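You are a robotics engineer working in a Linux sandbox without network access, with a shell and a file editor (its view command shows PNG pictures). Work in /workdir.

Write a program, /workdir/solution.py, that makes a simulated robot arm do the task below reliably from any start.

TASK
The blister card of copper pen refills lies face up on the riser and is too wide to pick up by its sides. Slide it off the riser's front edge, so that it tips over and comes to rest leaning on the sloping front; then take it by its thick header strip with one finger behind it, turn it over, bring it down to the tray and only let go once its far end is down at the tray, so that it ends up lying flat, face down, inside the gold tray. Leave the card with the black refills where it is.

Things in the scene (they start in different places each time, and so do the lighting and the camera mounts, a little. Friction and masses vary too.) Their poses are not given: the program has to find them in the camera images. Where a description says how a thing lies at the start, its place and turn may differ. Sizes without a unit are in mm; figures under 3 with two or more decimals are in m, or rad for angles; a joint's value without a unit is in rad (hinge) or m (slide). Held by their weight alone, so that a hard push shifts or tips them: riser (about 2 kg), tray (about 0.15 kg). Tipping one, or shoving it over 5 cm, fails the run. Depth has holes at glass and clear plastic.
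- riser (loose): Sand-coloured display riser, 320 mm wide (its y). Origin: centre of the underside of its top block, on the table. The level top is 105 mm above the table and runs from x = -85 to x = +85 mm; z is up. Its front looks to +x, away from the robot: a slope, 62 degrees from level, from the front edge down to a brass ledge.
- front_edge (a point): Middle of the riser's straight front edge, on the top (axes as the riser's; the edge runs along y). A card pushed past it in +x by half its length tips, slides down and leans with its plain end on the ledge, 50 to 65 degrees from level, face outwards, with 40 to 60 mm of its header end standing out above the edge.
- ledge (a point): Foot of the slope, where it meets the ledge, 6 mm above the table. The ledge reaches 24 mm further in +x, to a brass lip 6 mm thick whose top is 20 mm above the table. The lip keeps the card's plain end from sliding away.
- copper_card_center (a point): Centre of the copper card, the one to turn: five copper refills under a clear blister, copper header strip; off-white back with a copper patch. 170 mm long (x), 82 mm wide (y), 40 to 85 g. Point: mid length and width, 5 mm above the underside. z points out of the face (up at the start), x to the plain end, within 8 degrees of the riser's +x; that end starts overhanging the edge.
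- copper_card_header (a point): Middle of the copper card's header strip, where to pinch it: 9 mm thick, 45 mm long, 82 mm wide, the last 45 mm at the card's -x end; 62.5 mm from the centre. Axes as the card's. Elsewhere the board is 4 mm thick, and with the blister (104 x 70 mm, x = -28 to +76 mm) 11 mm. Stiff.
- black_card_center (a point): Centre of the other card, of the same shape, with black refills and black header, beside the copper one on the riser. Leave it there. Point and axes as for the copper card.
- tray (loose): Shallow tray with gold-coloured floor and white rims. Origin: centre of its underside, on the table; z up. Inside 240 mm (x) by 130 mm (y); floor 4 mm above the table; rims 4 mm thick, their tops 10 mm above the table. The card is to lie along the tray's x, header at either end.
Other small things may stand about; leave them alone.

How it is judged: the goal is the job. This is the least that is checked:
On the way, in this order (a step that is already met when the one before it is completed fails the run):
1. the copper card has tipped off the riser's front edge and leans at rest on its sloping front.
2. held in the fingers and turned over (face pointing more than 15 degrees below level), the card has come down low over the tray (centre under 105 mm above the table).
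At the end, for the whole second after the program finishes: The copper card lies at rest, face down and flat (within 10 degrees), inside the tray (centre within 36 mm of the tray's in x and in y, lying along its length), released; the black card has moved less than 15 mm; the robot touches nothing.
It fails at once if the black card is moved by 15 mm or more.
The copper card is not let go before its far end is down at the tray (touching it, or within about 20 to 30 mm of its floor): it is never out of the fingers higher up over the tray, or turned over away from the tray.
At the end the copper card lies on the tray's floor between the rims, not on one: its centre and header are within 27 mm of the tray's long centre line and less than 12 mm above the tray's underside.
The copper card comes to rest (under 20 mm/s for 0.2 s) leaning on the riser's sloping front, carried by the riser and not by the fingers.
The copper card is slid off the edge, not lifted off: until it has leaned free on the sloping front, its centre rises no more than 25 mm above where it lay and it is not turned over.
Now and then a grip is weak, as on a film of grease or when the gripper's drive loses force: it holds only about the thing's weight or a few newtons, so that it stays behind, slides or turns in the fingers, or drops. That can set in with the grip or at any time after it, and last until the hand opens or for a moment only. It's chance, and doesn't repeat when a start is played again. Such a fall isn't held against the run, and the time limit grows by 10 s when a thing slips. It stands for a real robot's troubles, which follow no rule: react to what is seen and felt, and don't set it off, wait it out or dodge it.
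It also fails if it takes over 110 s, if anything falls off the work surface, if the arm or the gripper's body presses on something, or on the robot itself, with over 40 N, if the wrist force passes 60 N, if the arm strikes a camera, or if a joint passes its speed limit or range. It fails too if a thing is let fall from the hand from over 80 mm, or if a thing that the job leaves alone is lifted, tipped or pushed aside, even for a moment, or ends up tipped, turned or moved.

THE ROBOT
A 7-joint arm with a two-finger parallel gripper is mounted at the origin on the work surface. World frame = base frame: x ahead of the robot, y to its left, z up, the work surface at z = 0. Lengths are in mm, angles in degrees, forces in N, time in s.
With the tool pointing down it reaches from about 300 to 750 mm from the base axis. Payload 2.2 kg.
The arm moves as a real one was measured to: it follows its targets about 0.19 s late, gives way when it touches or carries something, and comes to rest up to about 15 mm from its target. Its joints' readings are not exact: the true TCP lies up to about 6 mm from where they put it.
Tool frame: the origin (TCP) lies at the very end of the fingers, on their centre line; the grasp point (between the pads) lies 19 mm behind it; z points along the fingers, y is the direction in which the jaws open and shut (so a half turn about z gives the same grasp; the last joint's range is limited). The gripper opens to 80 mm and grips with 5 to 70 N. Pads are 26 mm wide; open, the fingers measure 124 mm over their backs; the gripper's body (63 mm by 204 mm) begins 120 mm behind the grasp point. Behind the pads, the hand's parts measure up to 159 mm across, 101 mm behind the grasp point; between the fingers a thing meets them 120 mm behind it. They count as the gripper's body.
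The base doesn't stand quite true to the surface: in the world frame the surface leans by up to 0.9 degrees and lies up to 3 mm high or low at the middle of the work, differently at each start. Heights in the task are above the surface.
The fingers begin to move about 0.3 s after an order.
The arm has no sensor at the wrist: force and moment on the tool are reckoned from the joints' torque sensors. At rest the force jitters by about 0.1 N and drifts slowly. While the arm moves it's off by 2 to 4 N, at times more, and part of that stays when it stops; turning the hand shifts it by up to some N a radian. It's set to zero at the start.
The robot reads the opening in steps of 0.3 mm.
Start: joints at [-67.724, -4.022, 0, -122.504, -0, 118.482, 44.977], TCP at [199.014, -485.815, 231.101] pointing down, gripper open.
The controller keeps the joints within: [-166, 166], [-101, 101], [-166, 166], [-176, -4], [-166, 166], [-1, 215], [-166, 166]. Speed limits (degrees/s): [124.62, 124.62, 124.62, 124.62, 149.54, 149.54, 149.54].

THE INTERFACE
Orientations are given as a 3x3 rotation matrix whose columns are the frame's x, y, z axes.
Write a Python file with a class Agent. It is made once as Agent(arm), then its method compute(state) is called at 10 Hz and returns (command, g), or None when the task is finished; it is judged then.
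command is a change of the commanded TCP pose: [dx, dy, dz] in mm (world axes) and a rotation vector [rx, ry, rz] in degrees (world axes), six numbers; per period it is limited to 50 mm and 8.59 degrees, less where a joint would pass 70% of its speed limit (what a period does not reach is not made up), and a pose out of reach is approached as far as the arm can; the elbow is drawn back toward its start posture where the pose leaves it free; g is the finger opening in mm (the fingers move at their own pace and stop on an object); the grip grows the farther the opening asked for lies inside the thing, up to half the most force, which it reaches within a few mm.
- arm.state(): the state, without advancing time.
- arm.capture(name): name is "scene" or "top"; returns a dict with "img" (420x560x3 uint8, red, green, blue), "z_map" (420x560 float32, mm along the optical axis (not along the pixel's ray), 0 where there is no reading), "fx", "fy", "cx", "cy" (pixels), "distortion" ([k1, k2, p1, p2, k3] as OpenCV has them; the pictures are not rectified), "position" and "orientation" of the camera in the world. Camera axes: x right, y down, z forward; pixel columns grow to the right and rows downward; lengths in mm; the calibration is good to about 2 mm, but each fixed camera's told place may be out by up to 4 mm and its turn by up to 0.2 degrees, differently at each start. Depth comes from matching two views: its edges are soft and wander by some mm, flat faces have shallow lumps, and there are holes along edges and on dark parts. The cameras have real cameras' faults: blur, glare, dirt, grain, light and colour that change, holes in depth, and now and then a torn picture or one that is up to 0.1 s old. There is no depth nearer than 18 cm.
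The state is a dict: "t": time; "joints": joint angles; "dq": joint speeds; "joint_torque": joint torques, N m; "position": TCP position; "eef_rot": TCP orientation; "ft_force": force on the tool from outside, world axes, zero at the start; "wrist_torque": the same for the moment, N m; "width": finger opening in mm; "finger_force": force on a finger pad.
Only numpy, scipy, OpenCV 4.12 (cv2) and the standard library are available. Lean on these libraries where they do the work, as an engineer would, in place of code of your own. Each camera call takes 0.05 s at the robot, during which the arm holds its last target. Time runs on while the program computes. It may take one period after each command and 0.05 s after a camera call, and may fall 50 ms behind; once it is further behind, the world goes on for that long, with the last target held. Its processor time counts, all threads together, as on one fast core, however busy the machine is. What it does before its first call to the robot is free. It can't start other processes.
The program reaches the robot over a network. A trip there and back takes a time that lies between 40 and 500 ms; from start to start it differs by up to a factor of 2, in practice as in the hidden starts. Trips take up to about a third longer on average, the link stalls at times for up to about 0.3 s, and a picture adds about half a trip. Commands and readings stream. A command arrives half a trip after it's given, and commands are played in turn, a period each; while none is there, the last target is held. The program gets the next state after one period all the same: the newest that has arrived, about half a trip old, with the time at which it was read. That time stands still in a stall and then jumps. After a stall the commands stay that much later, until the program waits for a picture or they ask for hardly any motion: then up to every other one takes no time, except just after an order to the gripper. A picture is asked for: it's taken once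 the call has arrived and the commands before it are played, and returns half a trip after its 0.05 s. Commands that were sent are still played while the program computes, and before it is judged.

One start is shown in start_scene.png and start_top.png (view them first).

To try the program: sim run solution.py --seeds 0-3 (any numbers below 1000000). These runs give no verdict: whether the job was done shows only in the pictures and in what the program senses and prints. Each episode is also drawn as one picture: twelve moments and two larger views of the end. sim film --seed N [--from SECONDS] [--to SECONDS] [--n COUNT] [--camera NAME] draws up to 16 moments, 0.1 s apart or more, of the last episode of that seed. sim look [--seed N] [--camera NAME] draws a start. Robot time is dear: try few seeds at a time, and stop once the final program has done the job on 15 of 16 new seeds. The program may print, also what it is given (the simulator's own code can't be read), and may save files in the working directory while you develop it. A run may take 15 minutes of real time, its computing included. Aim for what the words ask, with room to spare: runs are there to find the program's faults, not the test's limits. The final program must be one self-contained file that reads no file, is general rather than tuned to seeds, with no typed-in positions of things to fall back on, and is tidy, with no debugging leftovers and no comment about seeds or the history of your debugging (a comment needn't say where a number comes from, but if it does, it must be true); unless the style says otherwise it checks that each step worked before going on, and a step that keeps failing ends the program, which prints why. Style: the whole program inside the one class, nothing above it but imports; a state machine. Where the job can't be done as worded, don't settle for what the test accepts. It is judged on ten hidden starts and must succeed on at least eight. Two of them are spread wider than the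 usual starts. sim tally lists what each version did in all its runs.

View /workdir/start_scene.png

View /workdir/start_top.png

```bash
cd /workdir; ls -la; sim --help; sim run --help; sim film --help; sim look --help; nproc; python3 -c "import matplotlib; print(matplotlib.__version__)"
```

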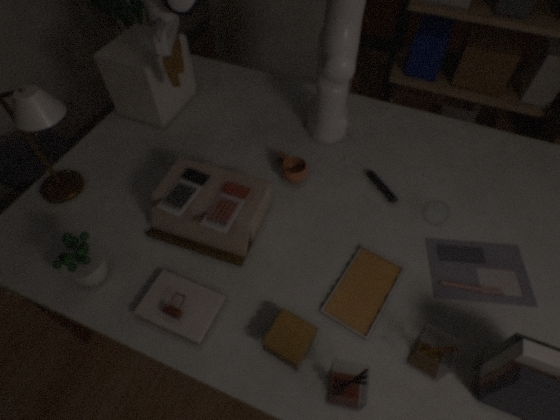

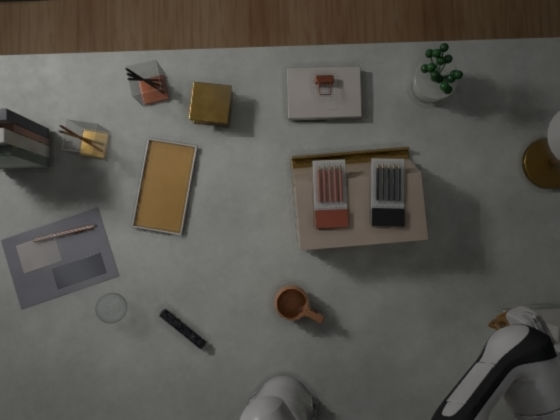

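```text
total 540
drwxr-xr-x  3 agent agent   4096 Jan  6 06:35 .
drwxr-xr-x 23 root  root    4096 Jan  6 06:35 ..
drwxr-xr-x  2 agent agent   4096 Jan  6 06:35 pics
-rw-r--r--  1 agent agent 323724 Jan  1  1970 start_scene.png
-rw-r--r--  1 agent agent 210170 Jan  1  1970 start_top.png
usage: sim [-h] {run,look,film,tally} ...

positional arguments:
  {run,look,film,tally}

options:
  -h, --help            show this help message and exit
usage: sim run [-h] [--seeds SEEDS] [--film] program

positional arguments:
  program

options:
  -h, --help     show this help message and exit
  --seeds SEEDS
  --film
usage: sim film [-h] [--seed SEED] [--from START] [--to STOP] [--n N]
                [--camera CAMERA]

options:
  -h, --help       show this help message and exit
  --seed SEED
  --from START
  --to STOP
  --n N
  --camera CAMERA
usage: sim look [-h] [--seed SEED] [--camera CAMERA]

options:
  -h, --help       show this help message and exit
  --seed SEED
  --camera CAMERA
4
Traceback (most recent call last):
  File "<string>", line 1, in <module>
    import matplotlib; print(matplotlib.__version__)
    ^^^^^^^^^^^^^^^^^
ModuleNotFoundError: No module named 'matplotlib'
```

```bash
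cd /workdir; mkdir -p d; cat > cap.py <<'E'
import numpy as np, pickle, time, os
class Agent:
    def __init__(s, arm):
        s.arm=arm
    def compute(s, st):
        out={'st':st}
        for n in ('top','scene'):
            out[n]=[s.arm.capture(n) for i in range(3)]
        print(st, s.arm.state()['t'])
        c=out['top'][0]; print({k:v for k,v in c.items() if k not in('img','z_map')})
        c=out['scene'][0]; print({k:v for k,v in c.items() if k not in('img','z_map')})
        i=len(os.listdir('/workdir/d'))
        pickle.dump(out,open('/workdir/d/c%02d.pkl'%i,'wb'))
        return None
E
time sim run cap.py --seeds 0-1; ls d pics; sim look --seed 2; python3 -c "import cv2,scipy;print(cv2.__version__,scipy.__version__)"
```

```text
seed 0: ran (4.41 s)
  peaks (forces smoothed over 0.04 s; joint_speed as a share of its limit): {'wrist_N': 0.05, 'joint_speed': 0.0}
  printed:
    {'t': 0.0, 'joints': array([-6.77233936e+01, -3.98502512e+00,  8.72850875e-04, -1.22472500e+02,
           -7.34946171e-06,  1.18479591e+02,  4.49773831e+01]), 'dq': array([-0.06089478, -0.00648837, -0.05316657,  0.01934286,  0.02695988,
            0.03582198,  0.00821955]), 'joint_torque': array([-1.03197220e-01, -2.76353247e+01, -1.36555369e-01,  2.26864094e+01,
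            5.55331423e-01,  2.42292638e+00, -2.50915925e-02]), 'position': array([ 199.0812002 , -485.95451824,  231.01311064]), 'eef_rot': array([[ 3.79089317e-01, -9.25360085e-01, -5.32470667e-05],
           [-9.25360076e-01, -3.79089320e-01,  1.26885113e-04],
           [-1.37599813e-04,  1.17191913e-06, -9.99999991e-01]]), 'ft_force': array([0., 0., 0.]), 'wrist_torque': array([-0.00315005, -0.00203757, -0.00473817]), 'finger_force': 0.0, 'width': 80.631} 2.9583
    {'fx': 468.46625, 'fy': 468.46625, 'cx': 279.5, 'cy': 209.5, 'distortion': array([0., 0., 0., 0., 0.]), 'position': array([ 406.95458839,  -21.5368286 , 1265.43909296]), 'orientation': array([[-0.0059271 , -0.99587438,  0.09054884],
           [-0.99996315,  0.00646502,  0.00564849],
           [-0.00621058, -0.09051202, -0.995876  ]])}
    {'fx': 376.075, 'fy': 375.90000000000003, 'cx': 280.375, 'cy': 209.85, 'distortion': array([-0.028 ,  0.0185,  0.    ,  0.    ,  0.    ]), 'position': array([1098.83973686,  264.59118257,  984.68927612]), 'orientation': array([[-0.42007426,  0.73074681, -0.53809544],
           [ 0.90738931,  0.34704376, -0.23707648],
           [ 0.01349978, -0.58785178, -0.808856  ]])}
seed 1: ran (3.81 s)
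  peaks (forces smoothed over 0.04 s; joint_speed as a share of its limit): {'wrist_N': 0.04, 'joint_speed': 0.0}
  printed:
    {'t': 0.0, 'joints': array([-6.77235825e+01, -3.98510201e+00,  2.74406097e-05, -1.22472654e+02,
            2.67004733e-05,  1.18479818e+02,  4.49771217e+01]), 'dq': array([-0.04594786,  0.00274643,  0.08026457,  0.0297572 ,  0.02047396,
            0.02066492,  0.04086654]), 'joint_torque': array([ 3.18244994e-01, -2.77160416e+01,  3.14426567e-01,  2.26822093e+01,
            5.81668894e-01,  2.42202533e+00, -2.66638605e-02]), 'position': array([ 199.07276018, -485.95823333,  231.01291664]), 'eef_rot': array([[ 3.79076606e-01, -9.25365292e-01, -5.08204132e-05],
           [-9.25365284e-01, -3.79076609e-01,  1.25050984e-04],
           [-1.34982670e-04, -3.76456464e-07, -9.99999991e-01]]), 'ft_force': array([0., 0., 0.]), 'wrist_torque': array([ 0.00467568, -0.01069773,  0.00316503]), 'finger_force': 0.0, 'width': 80.631} 2.3833
    {'fx': 468.46625, 'fy': 468.46625, 'cx': 279.5, 'cy': 209.5, 'distortion': array([0., 0., 0., 0., 0.]), 'position': array([ 4.07575296e+02, -9.60157787e-02,  1.28669924e+03]), 'orientation': array([[-2.01862048e-02, -9.95958178e-01,  8.75204227e-02],
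           [-9.99796135e-01,  2.01485035e-02, -1.31423835e-03],
           [-4.54479110e-04, -8.75291098e-02, -9.96161859e-01]])}
    {'fx': 376.075, 'fy': 375.90000000000003, 'cx': 280.375, 'cy': 209.85, 'distortion': array([-0.028 ,  0.0185,  0.    ,  0.    ,  0.    ]), 'position': array([1112.17062554,  251.57653412,  935.65325052]), 'orientation': array([[-0.37815933,  0.73321784, -0.56514345],
           [ 0.92569102,  0.30581229, -0.22265439],
           [ 0.00957364, -0.60734705, -0.79437894]])}
2 run
d:
c00.pkl
c01.pkl

pics:
picture: /workdir/pics/look_1.png
4.12.0 1.16.1

real	0m14.536s
user	0m0.023s
sys	0m0.012s
```

View /workdir/pics/look_1.png

```bash
cd /workdir; sim run cap.py --seeds 2-7 | grep seed; cat > v.py <<'E'
import pickle,cv2,numpy as np,glob
rows=[]
for n in ('top','scene'):
    ims=[pickle.load(open(f,'rb'))[n][0]['img'][:,:,::-1] for f in sorted(glob.glob('d/c*.pkl'))]
    ims+= [ims[0]*0]*(9-len(ims))
    cv2.imwrite(f'pics/all_{n}.png',np.vstack([np.hstack(ims[i:i+3]) for i in (0,3,6)]))
E
python3 v.py; sim tally
```

View /workdir/pics/all_top.png

View /workdir/pics/all_scene.png

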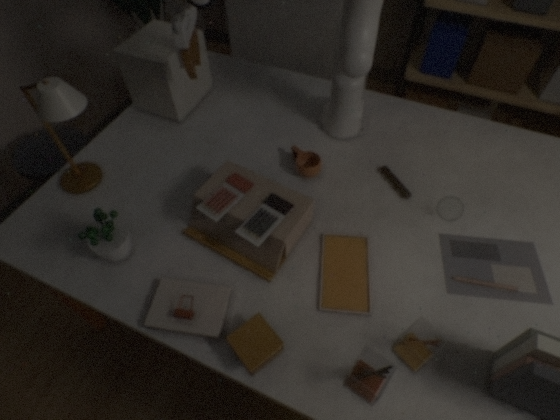

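```text
seed 2: ran (3.6 s, 0.07 s of it while the program computed)
seed 3: ran (3.89 s, 0.1 s of it while the program computed)
seed 4: ran (4.32 s)
seed 5: ran (3.84 s)
seed 6: ran (3.96 s)
seed 7: ran (4.1 s)
version 1, cap.py: 8 runs, on seeds 0-7; peak wrist force 0 N, highest fall 0 mm, largest shift of a thing to be left alone 0 mm
The program as it stands hasn't run.
```

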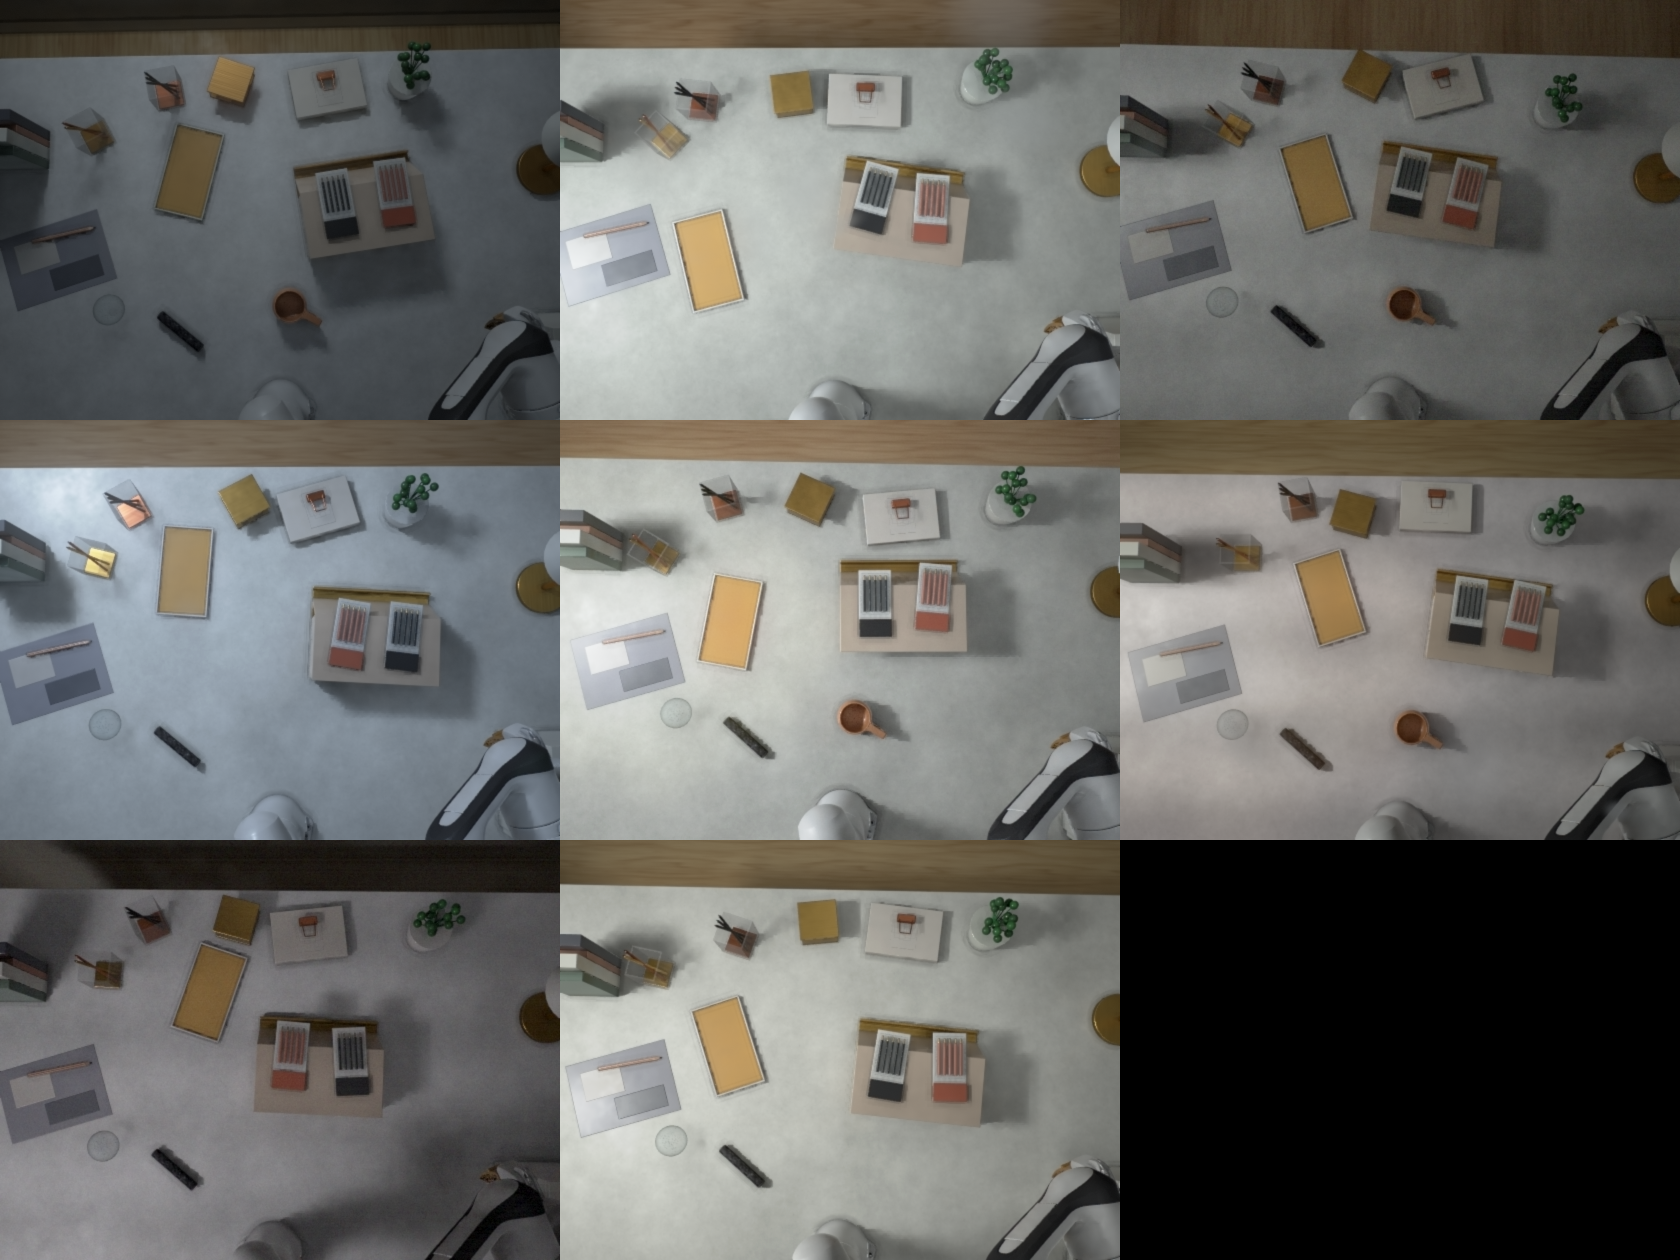

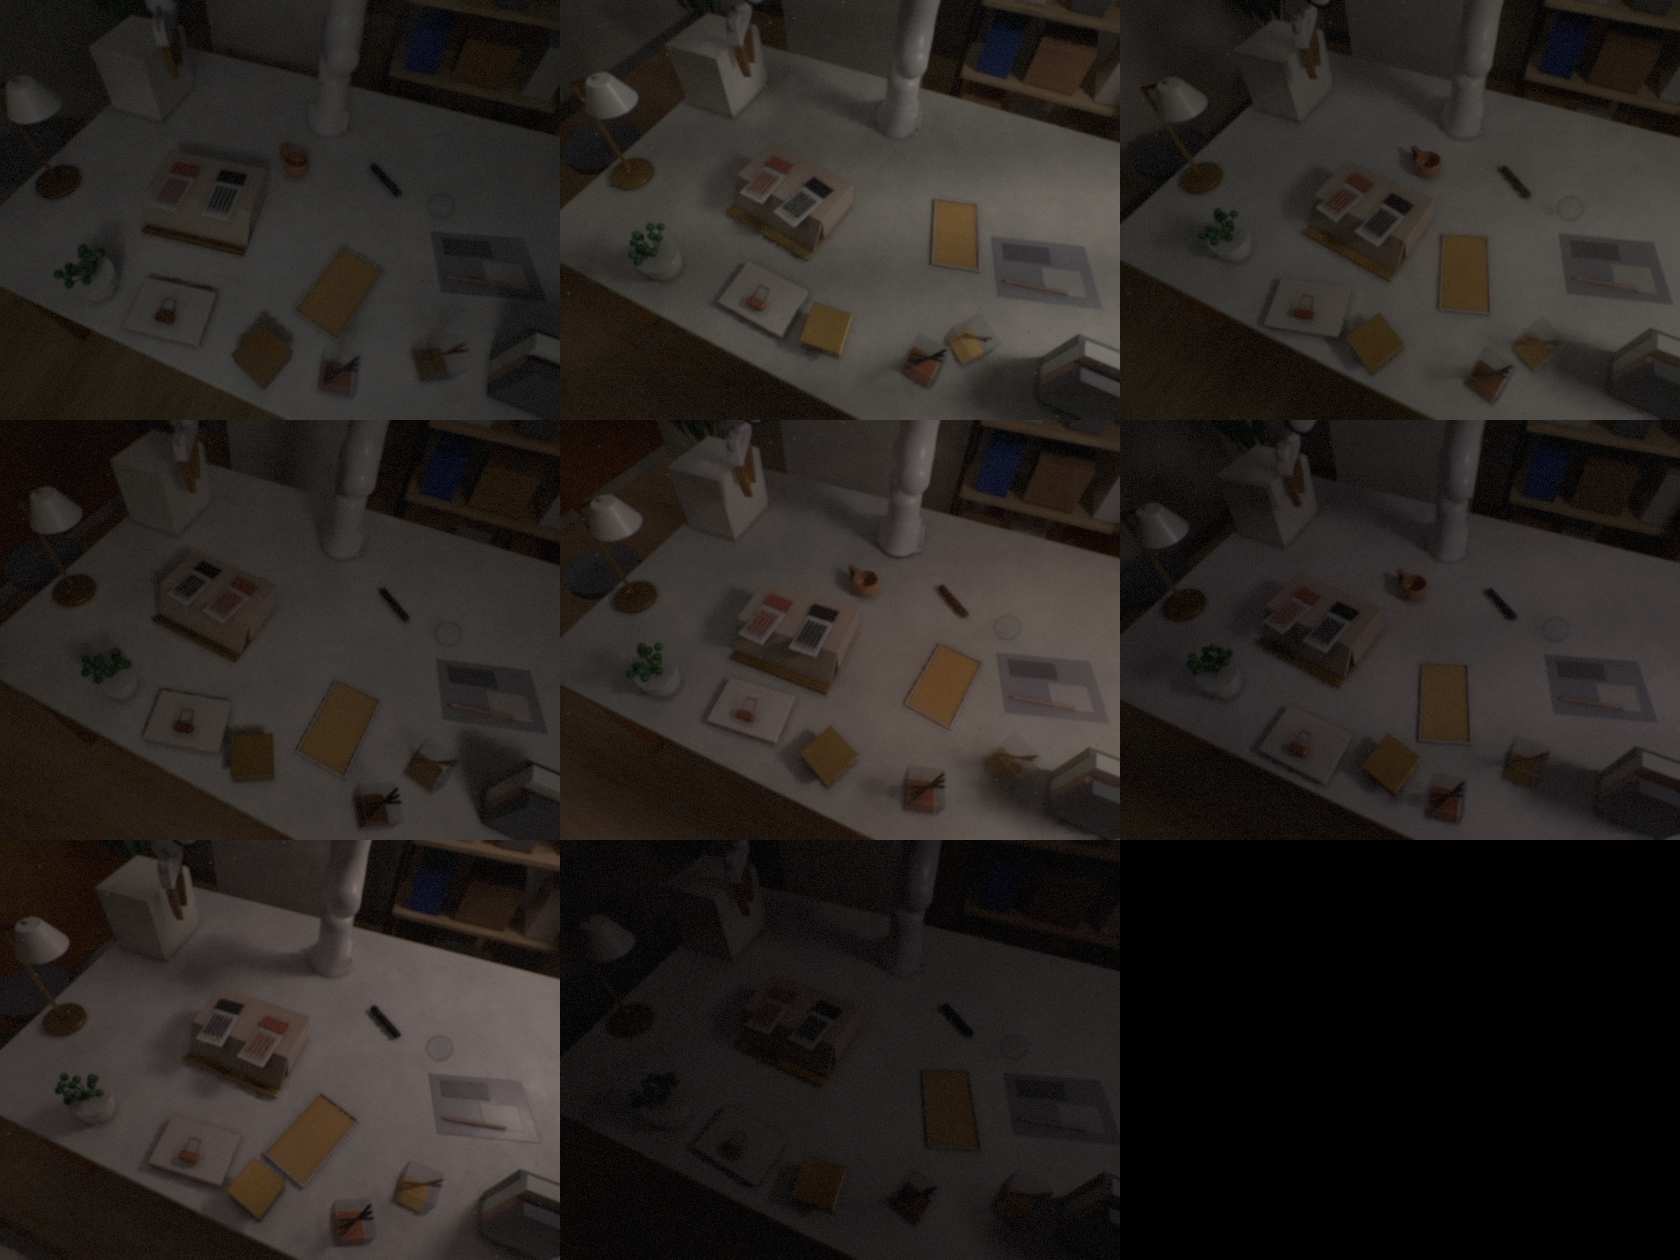

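```bash
cd /workdir; cat > v2.py <<'E'
import pickle,cv2,numpy as np,glob,sys
def cloud(c):
    h,w=c['z_map'].shape
    u,v=np.meshgrid(np.arange(w),np.arange(h))
    K=np.array([[c['fx'],0,c['cx']],[0,c['fy'],c['cy']],[0,0,1]])
    n=cv2.undistortPoints(np.stack([u,v],-1).reshape(-1,1,2).astype(np.float32),K,c['distortion']).reshape(h,w,2)
    r=np.dstack([n,np.ones((h,w))])
    return (r*c['z_map'][...,None])@c['orientation'].T+c['position']
rows=[]
for i in (0,4,6):
    d=pickle.load(open('d/c%02d.pkl'%i,'rb'))
    row=[]
    for n,sl in (('top',np.s_[110:290,130:450]),('scene',np.s_[140:320,120:440])):
        c=d[n][0];P=cloud(c);z=P[...,2]
        im=cv2.applyColorMap(np.clip((z+10)*255/140,0,255).astype(np.uint8),cv2.COLORMAP_TURBO);im[c['z_map']==0]=0
        if n=='top': row.append(c['img'][sl][:,:,::-1])
        row.append(im[sl])
        m=(abs(z)<15)&(P[...,0]>200)&(P[...,0]<750)&(abs(P[...,1])<400)&(c['z_map']>0)
        A=np.c_[P[m][:,:2]-[500,0],np.ones(m.sum())];s=np.linalg.lstsq(A,z[m],rcond=None)[0]
        print(i,n,s,np.std(A@s-z[m]), np.std((d[n][0]['z_map']-d[n][1]['z_map'])[m&(d[n][1]['z_map']>0)]))
    rows.append(np.hstack(row))
cv2.imwrite('pics/dep.png',cv2.resize(np.vstack(rows),None,fx=2,fy=2,interpolation=cv2.INTER_NEAREST))
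E
python3 v2.py
```

View /workdir/pics/dep.png

```text
0 top [-0.00992267  0.00323109 -0.05073101] 4.0537196084667295 4.715893
0 scene [-8.36815390e-03 -1.06562112e-04  1.13772797e+00] 3.738600205856201 4.506673
4 top [ 1.43869228e-02  3.45972659e-03 -4.44968903e+00] 4.466513840644228 4.665478
4 scene [ 1.57122352e-02  2.68021259e-03 -3.25710775e+00] 4.3807606289858 4.6592607
6 top [-7.80482074e-03 -3.59901179e-04  3.97320227e+00] 3.619655819771337 4.523455
6 scene [-6.98474848e-03  2.09949673e-03  4.82209076e+00] 3.367482582639057 4.537065
```

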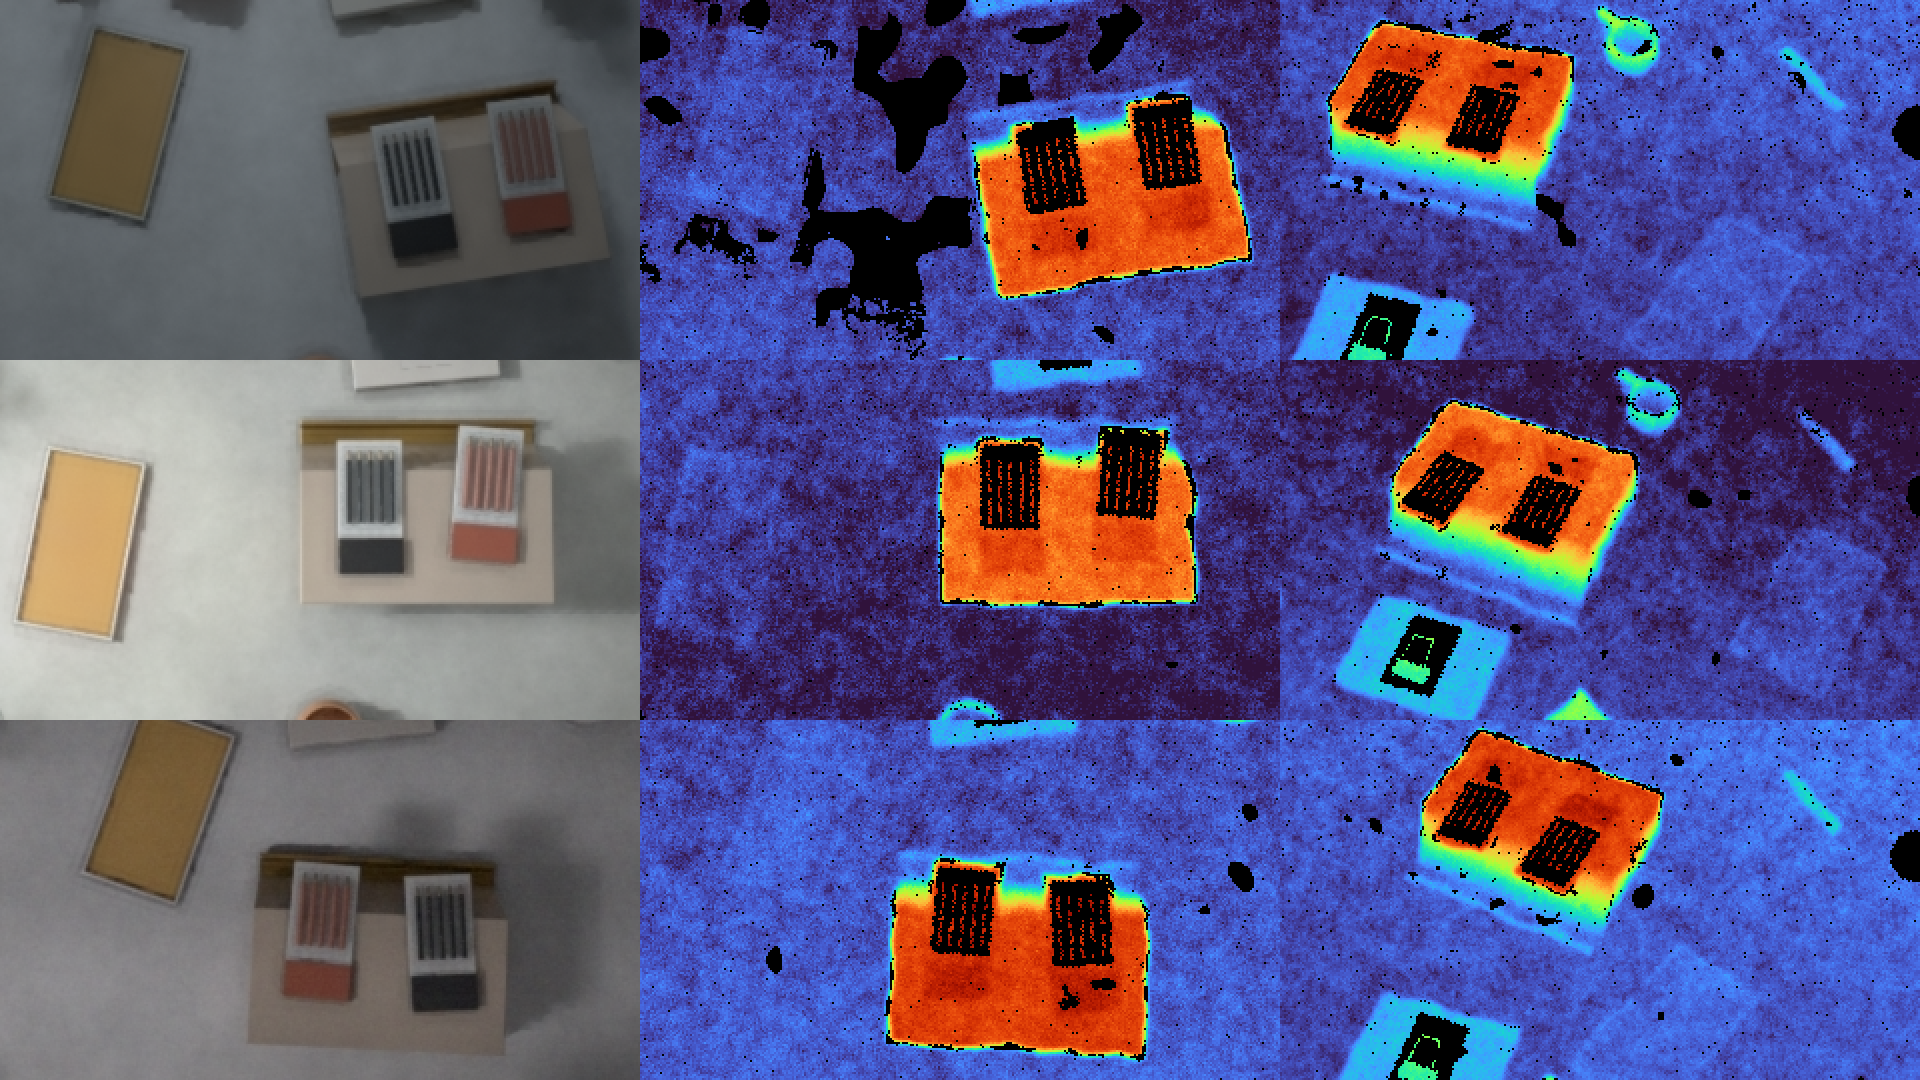

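```bash
cd /workdir; cat > kin.py <<'E'
import numpy as np
from scipy.spatial.transform import Rotation as Ro
DH=[(0,333,0),(0,0,-90),(0,316,90),(82.5,0,90),(-82.5,384,-90),(0,0,90),(88,0,90)]
def fk(q,L=0):
    T=np.eye(4);fr=[]
    for (a,d,al),t in zip(DH,np.radians(q)):
        ca,sa=np.cos(np.radians(al)),np.sin(np.radians(al));c,s=np.cos(t),np.sin(t)
        T=T@np.array([[c,-s,0,a],[s*ca,c*ca,-sa,-sa*d],[s*sa,c*sa,ca,ca*d],[0,0,0,1]]);fr.append(T)
    E=np.eye(4);E[:3,:3]=Ro.from_euler('z',-45,degrees=True).as_matrix();E[2,3]=L
    return T@E,fr
q0=np.array([-67.724,-4.022,0,-122.504,0,118.482,44.977])
if __name__=='__main__':
    print(fk(q0)[0])
E
python3 kin.py
cat > per.py <<'E'
import pickle,cv2,numpy as np,glob
def ortho(c,img,z,res=2):
    xs=np.arange(850,150,-res);ys=np.arange(600,-600,-res)
    P=np.stack(np.broadcast_arrays(xs[:,None],ys[None,:],z),-1)
    q=(P-c['position'])@c['orientation']
    return cv2.remap(img,(q[...,0]/q[...,2]*c['fx']+c['cx']).astype('f'),(q[...,1]/q[...,2]*c['fy']+c['cy']).astype('f'),cv2.INTER_LINEAR)
rows=[]
for i in (0,1,3,6):
    d=pickle.load(open('d/c%02d.pkl'%i,'rb'));c=d['top'][0]
    im=np.mean([k['img'] for k in d['top']],0).astype('f')
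    o=ortho(c,im,50.);L=np.log(o+3)
    rg=L[...,0]-L[...,1];gb=L[...,1]-L[...,2];rg-=np.median(rg);gb-=np.median(gb)
    f=lambda a:cv2.applyColorMap(np.clip((a+.1)*255/.9,0,255).astype('uint8'),cv2.COLORMAP_TURBO)
    rows.append(np.hstack([np.clip(o*128/np.median(o),0,255).astype('uint8')[...,::-1],f(rg),f(gb)]))
cv2.imwrite('pics/o.png',np.vstack(rows))
E
python3 per.py
```

View /workdir/pics/o.png

```text
[[ 3.79440012e-01 -9.25216341e-01 -1.30598673e-16  1.99010574e+02]
 [-9.25216341e-01 -3.79440012e-01 -5.97719214e-17 -4.85817461e+02]
 [ 2.18828054e-17  1.22171867e-16 -1.00000000e+00  5.43400100e+02]
 [ 0.00000000e+00  0.00000000e+00  0.00000000e+00  1.00000000e+00]]
```

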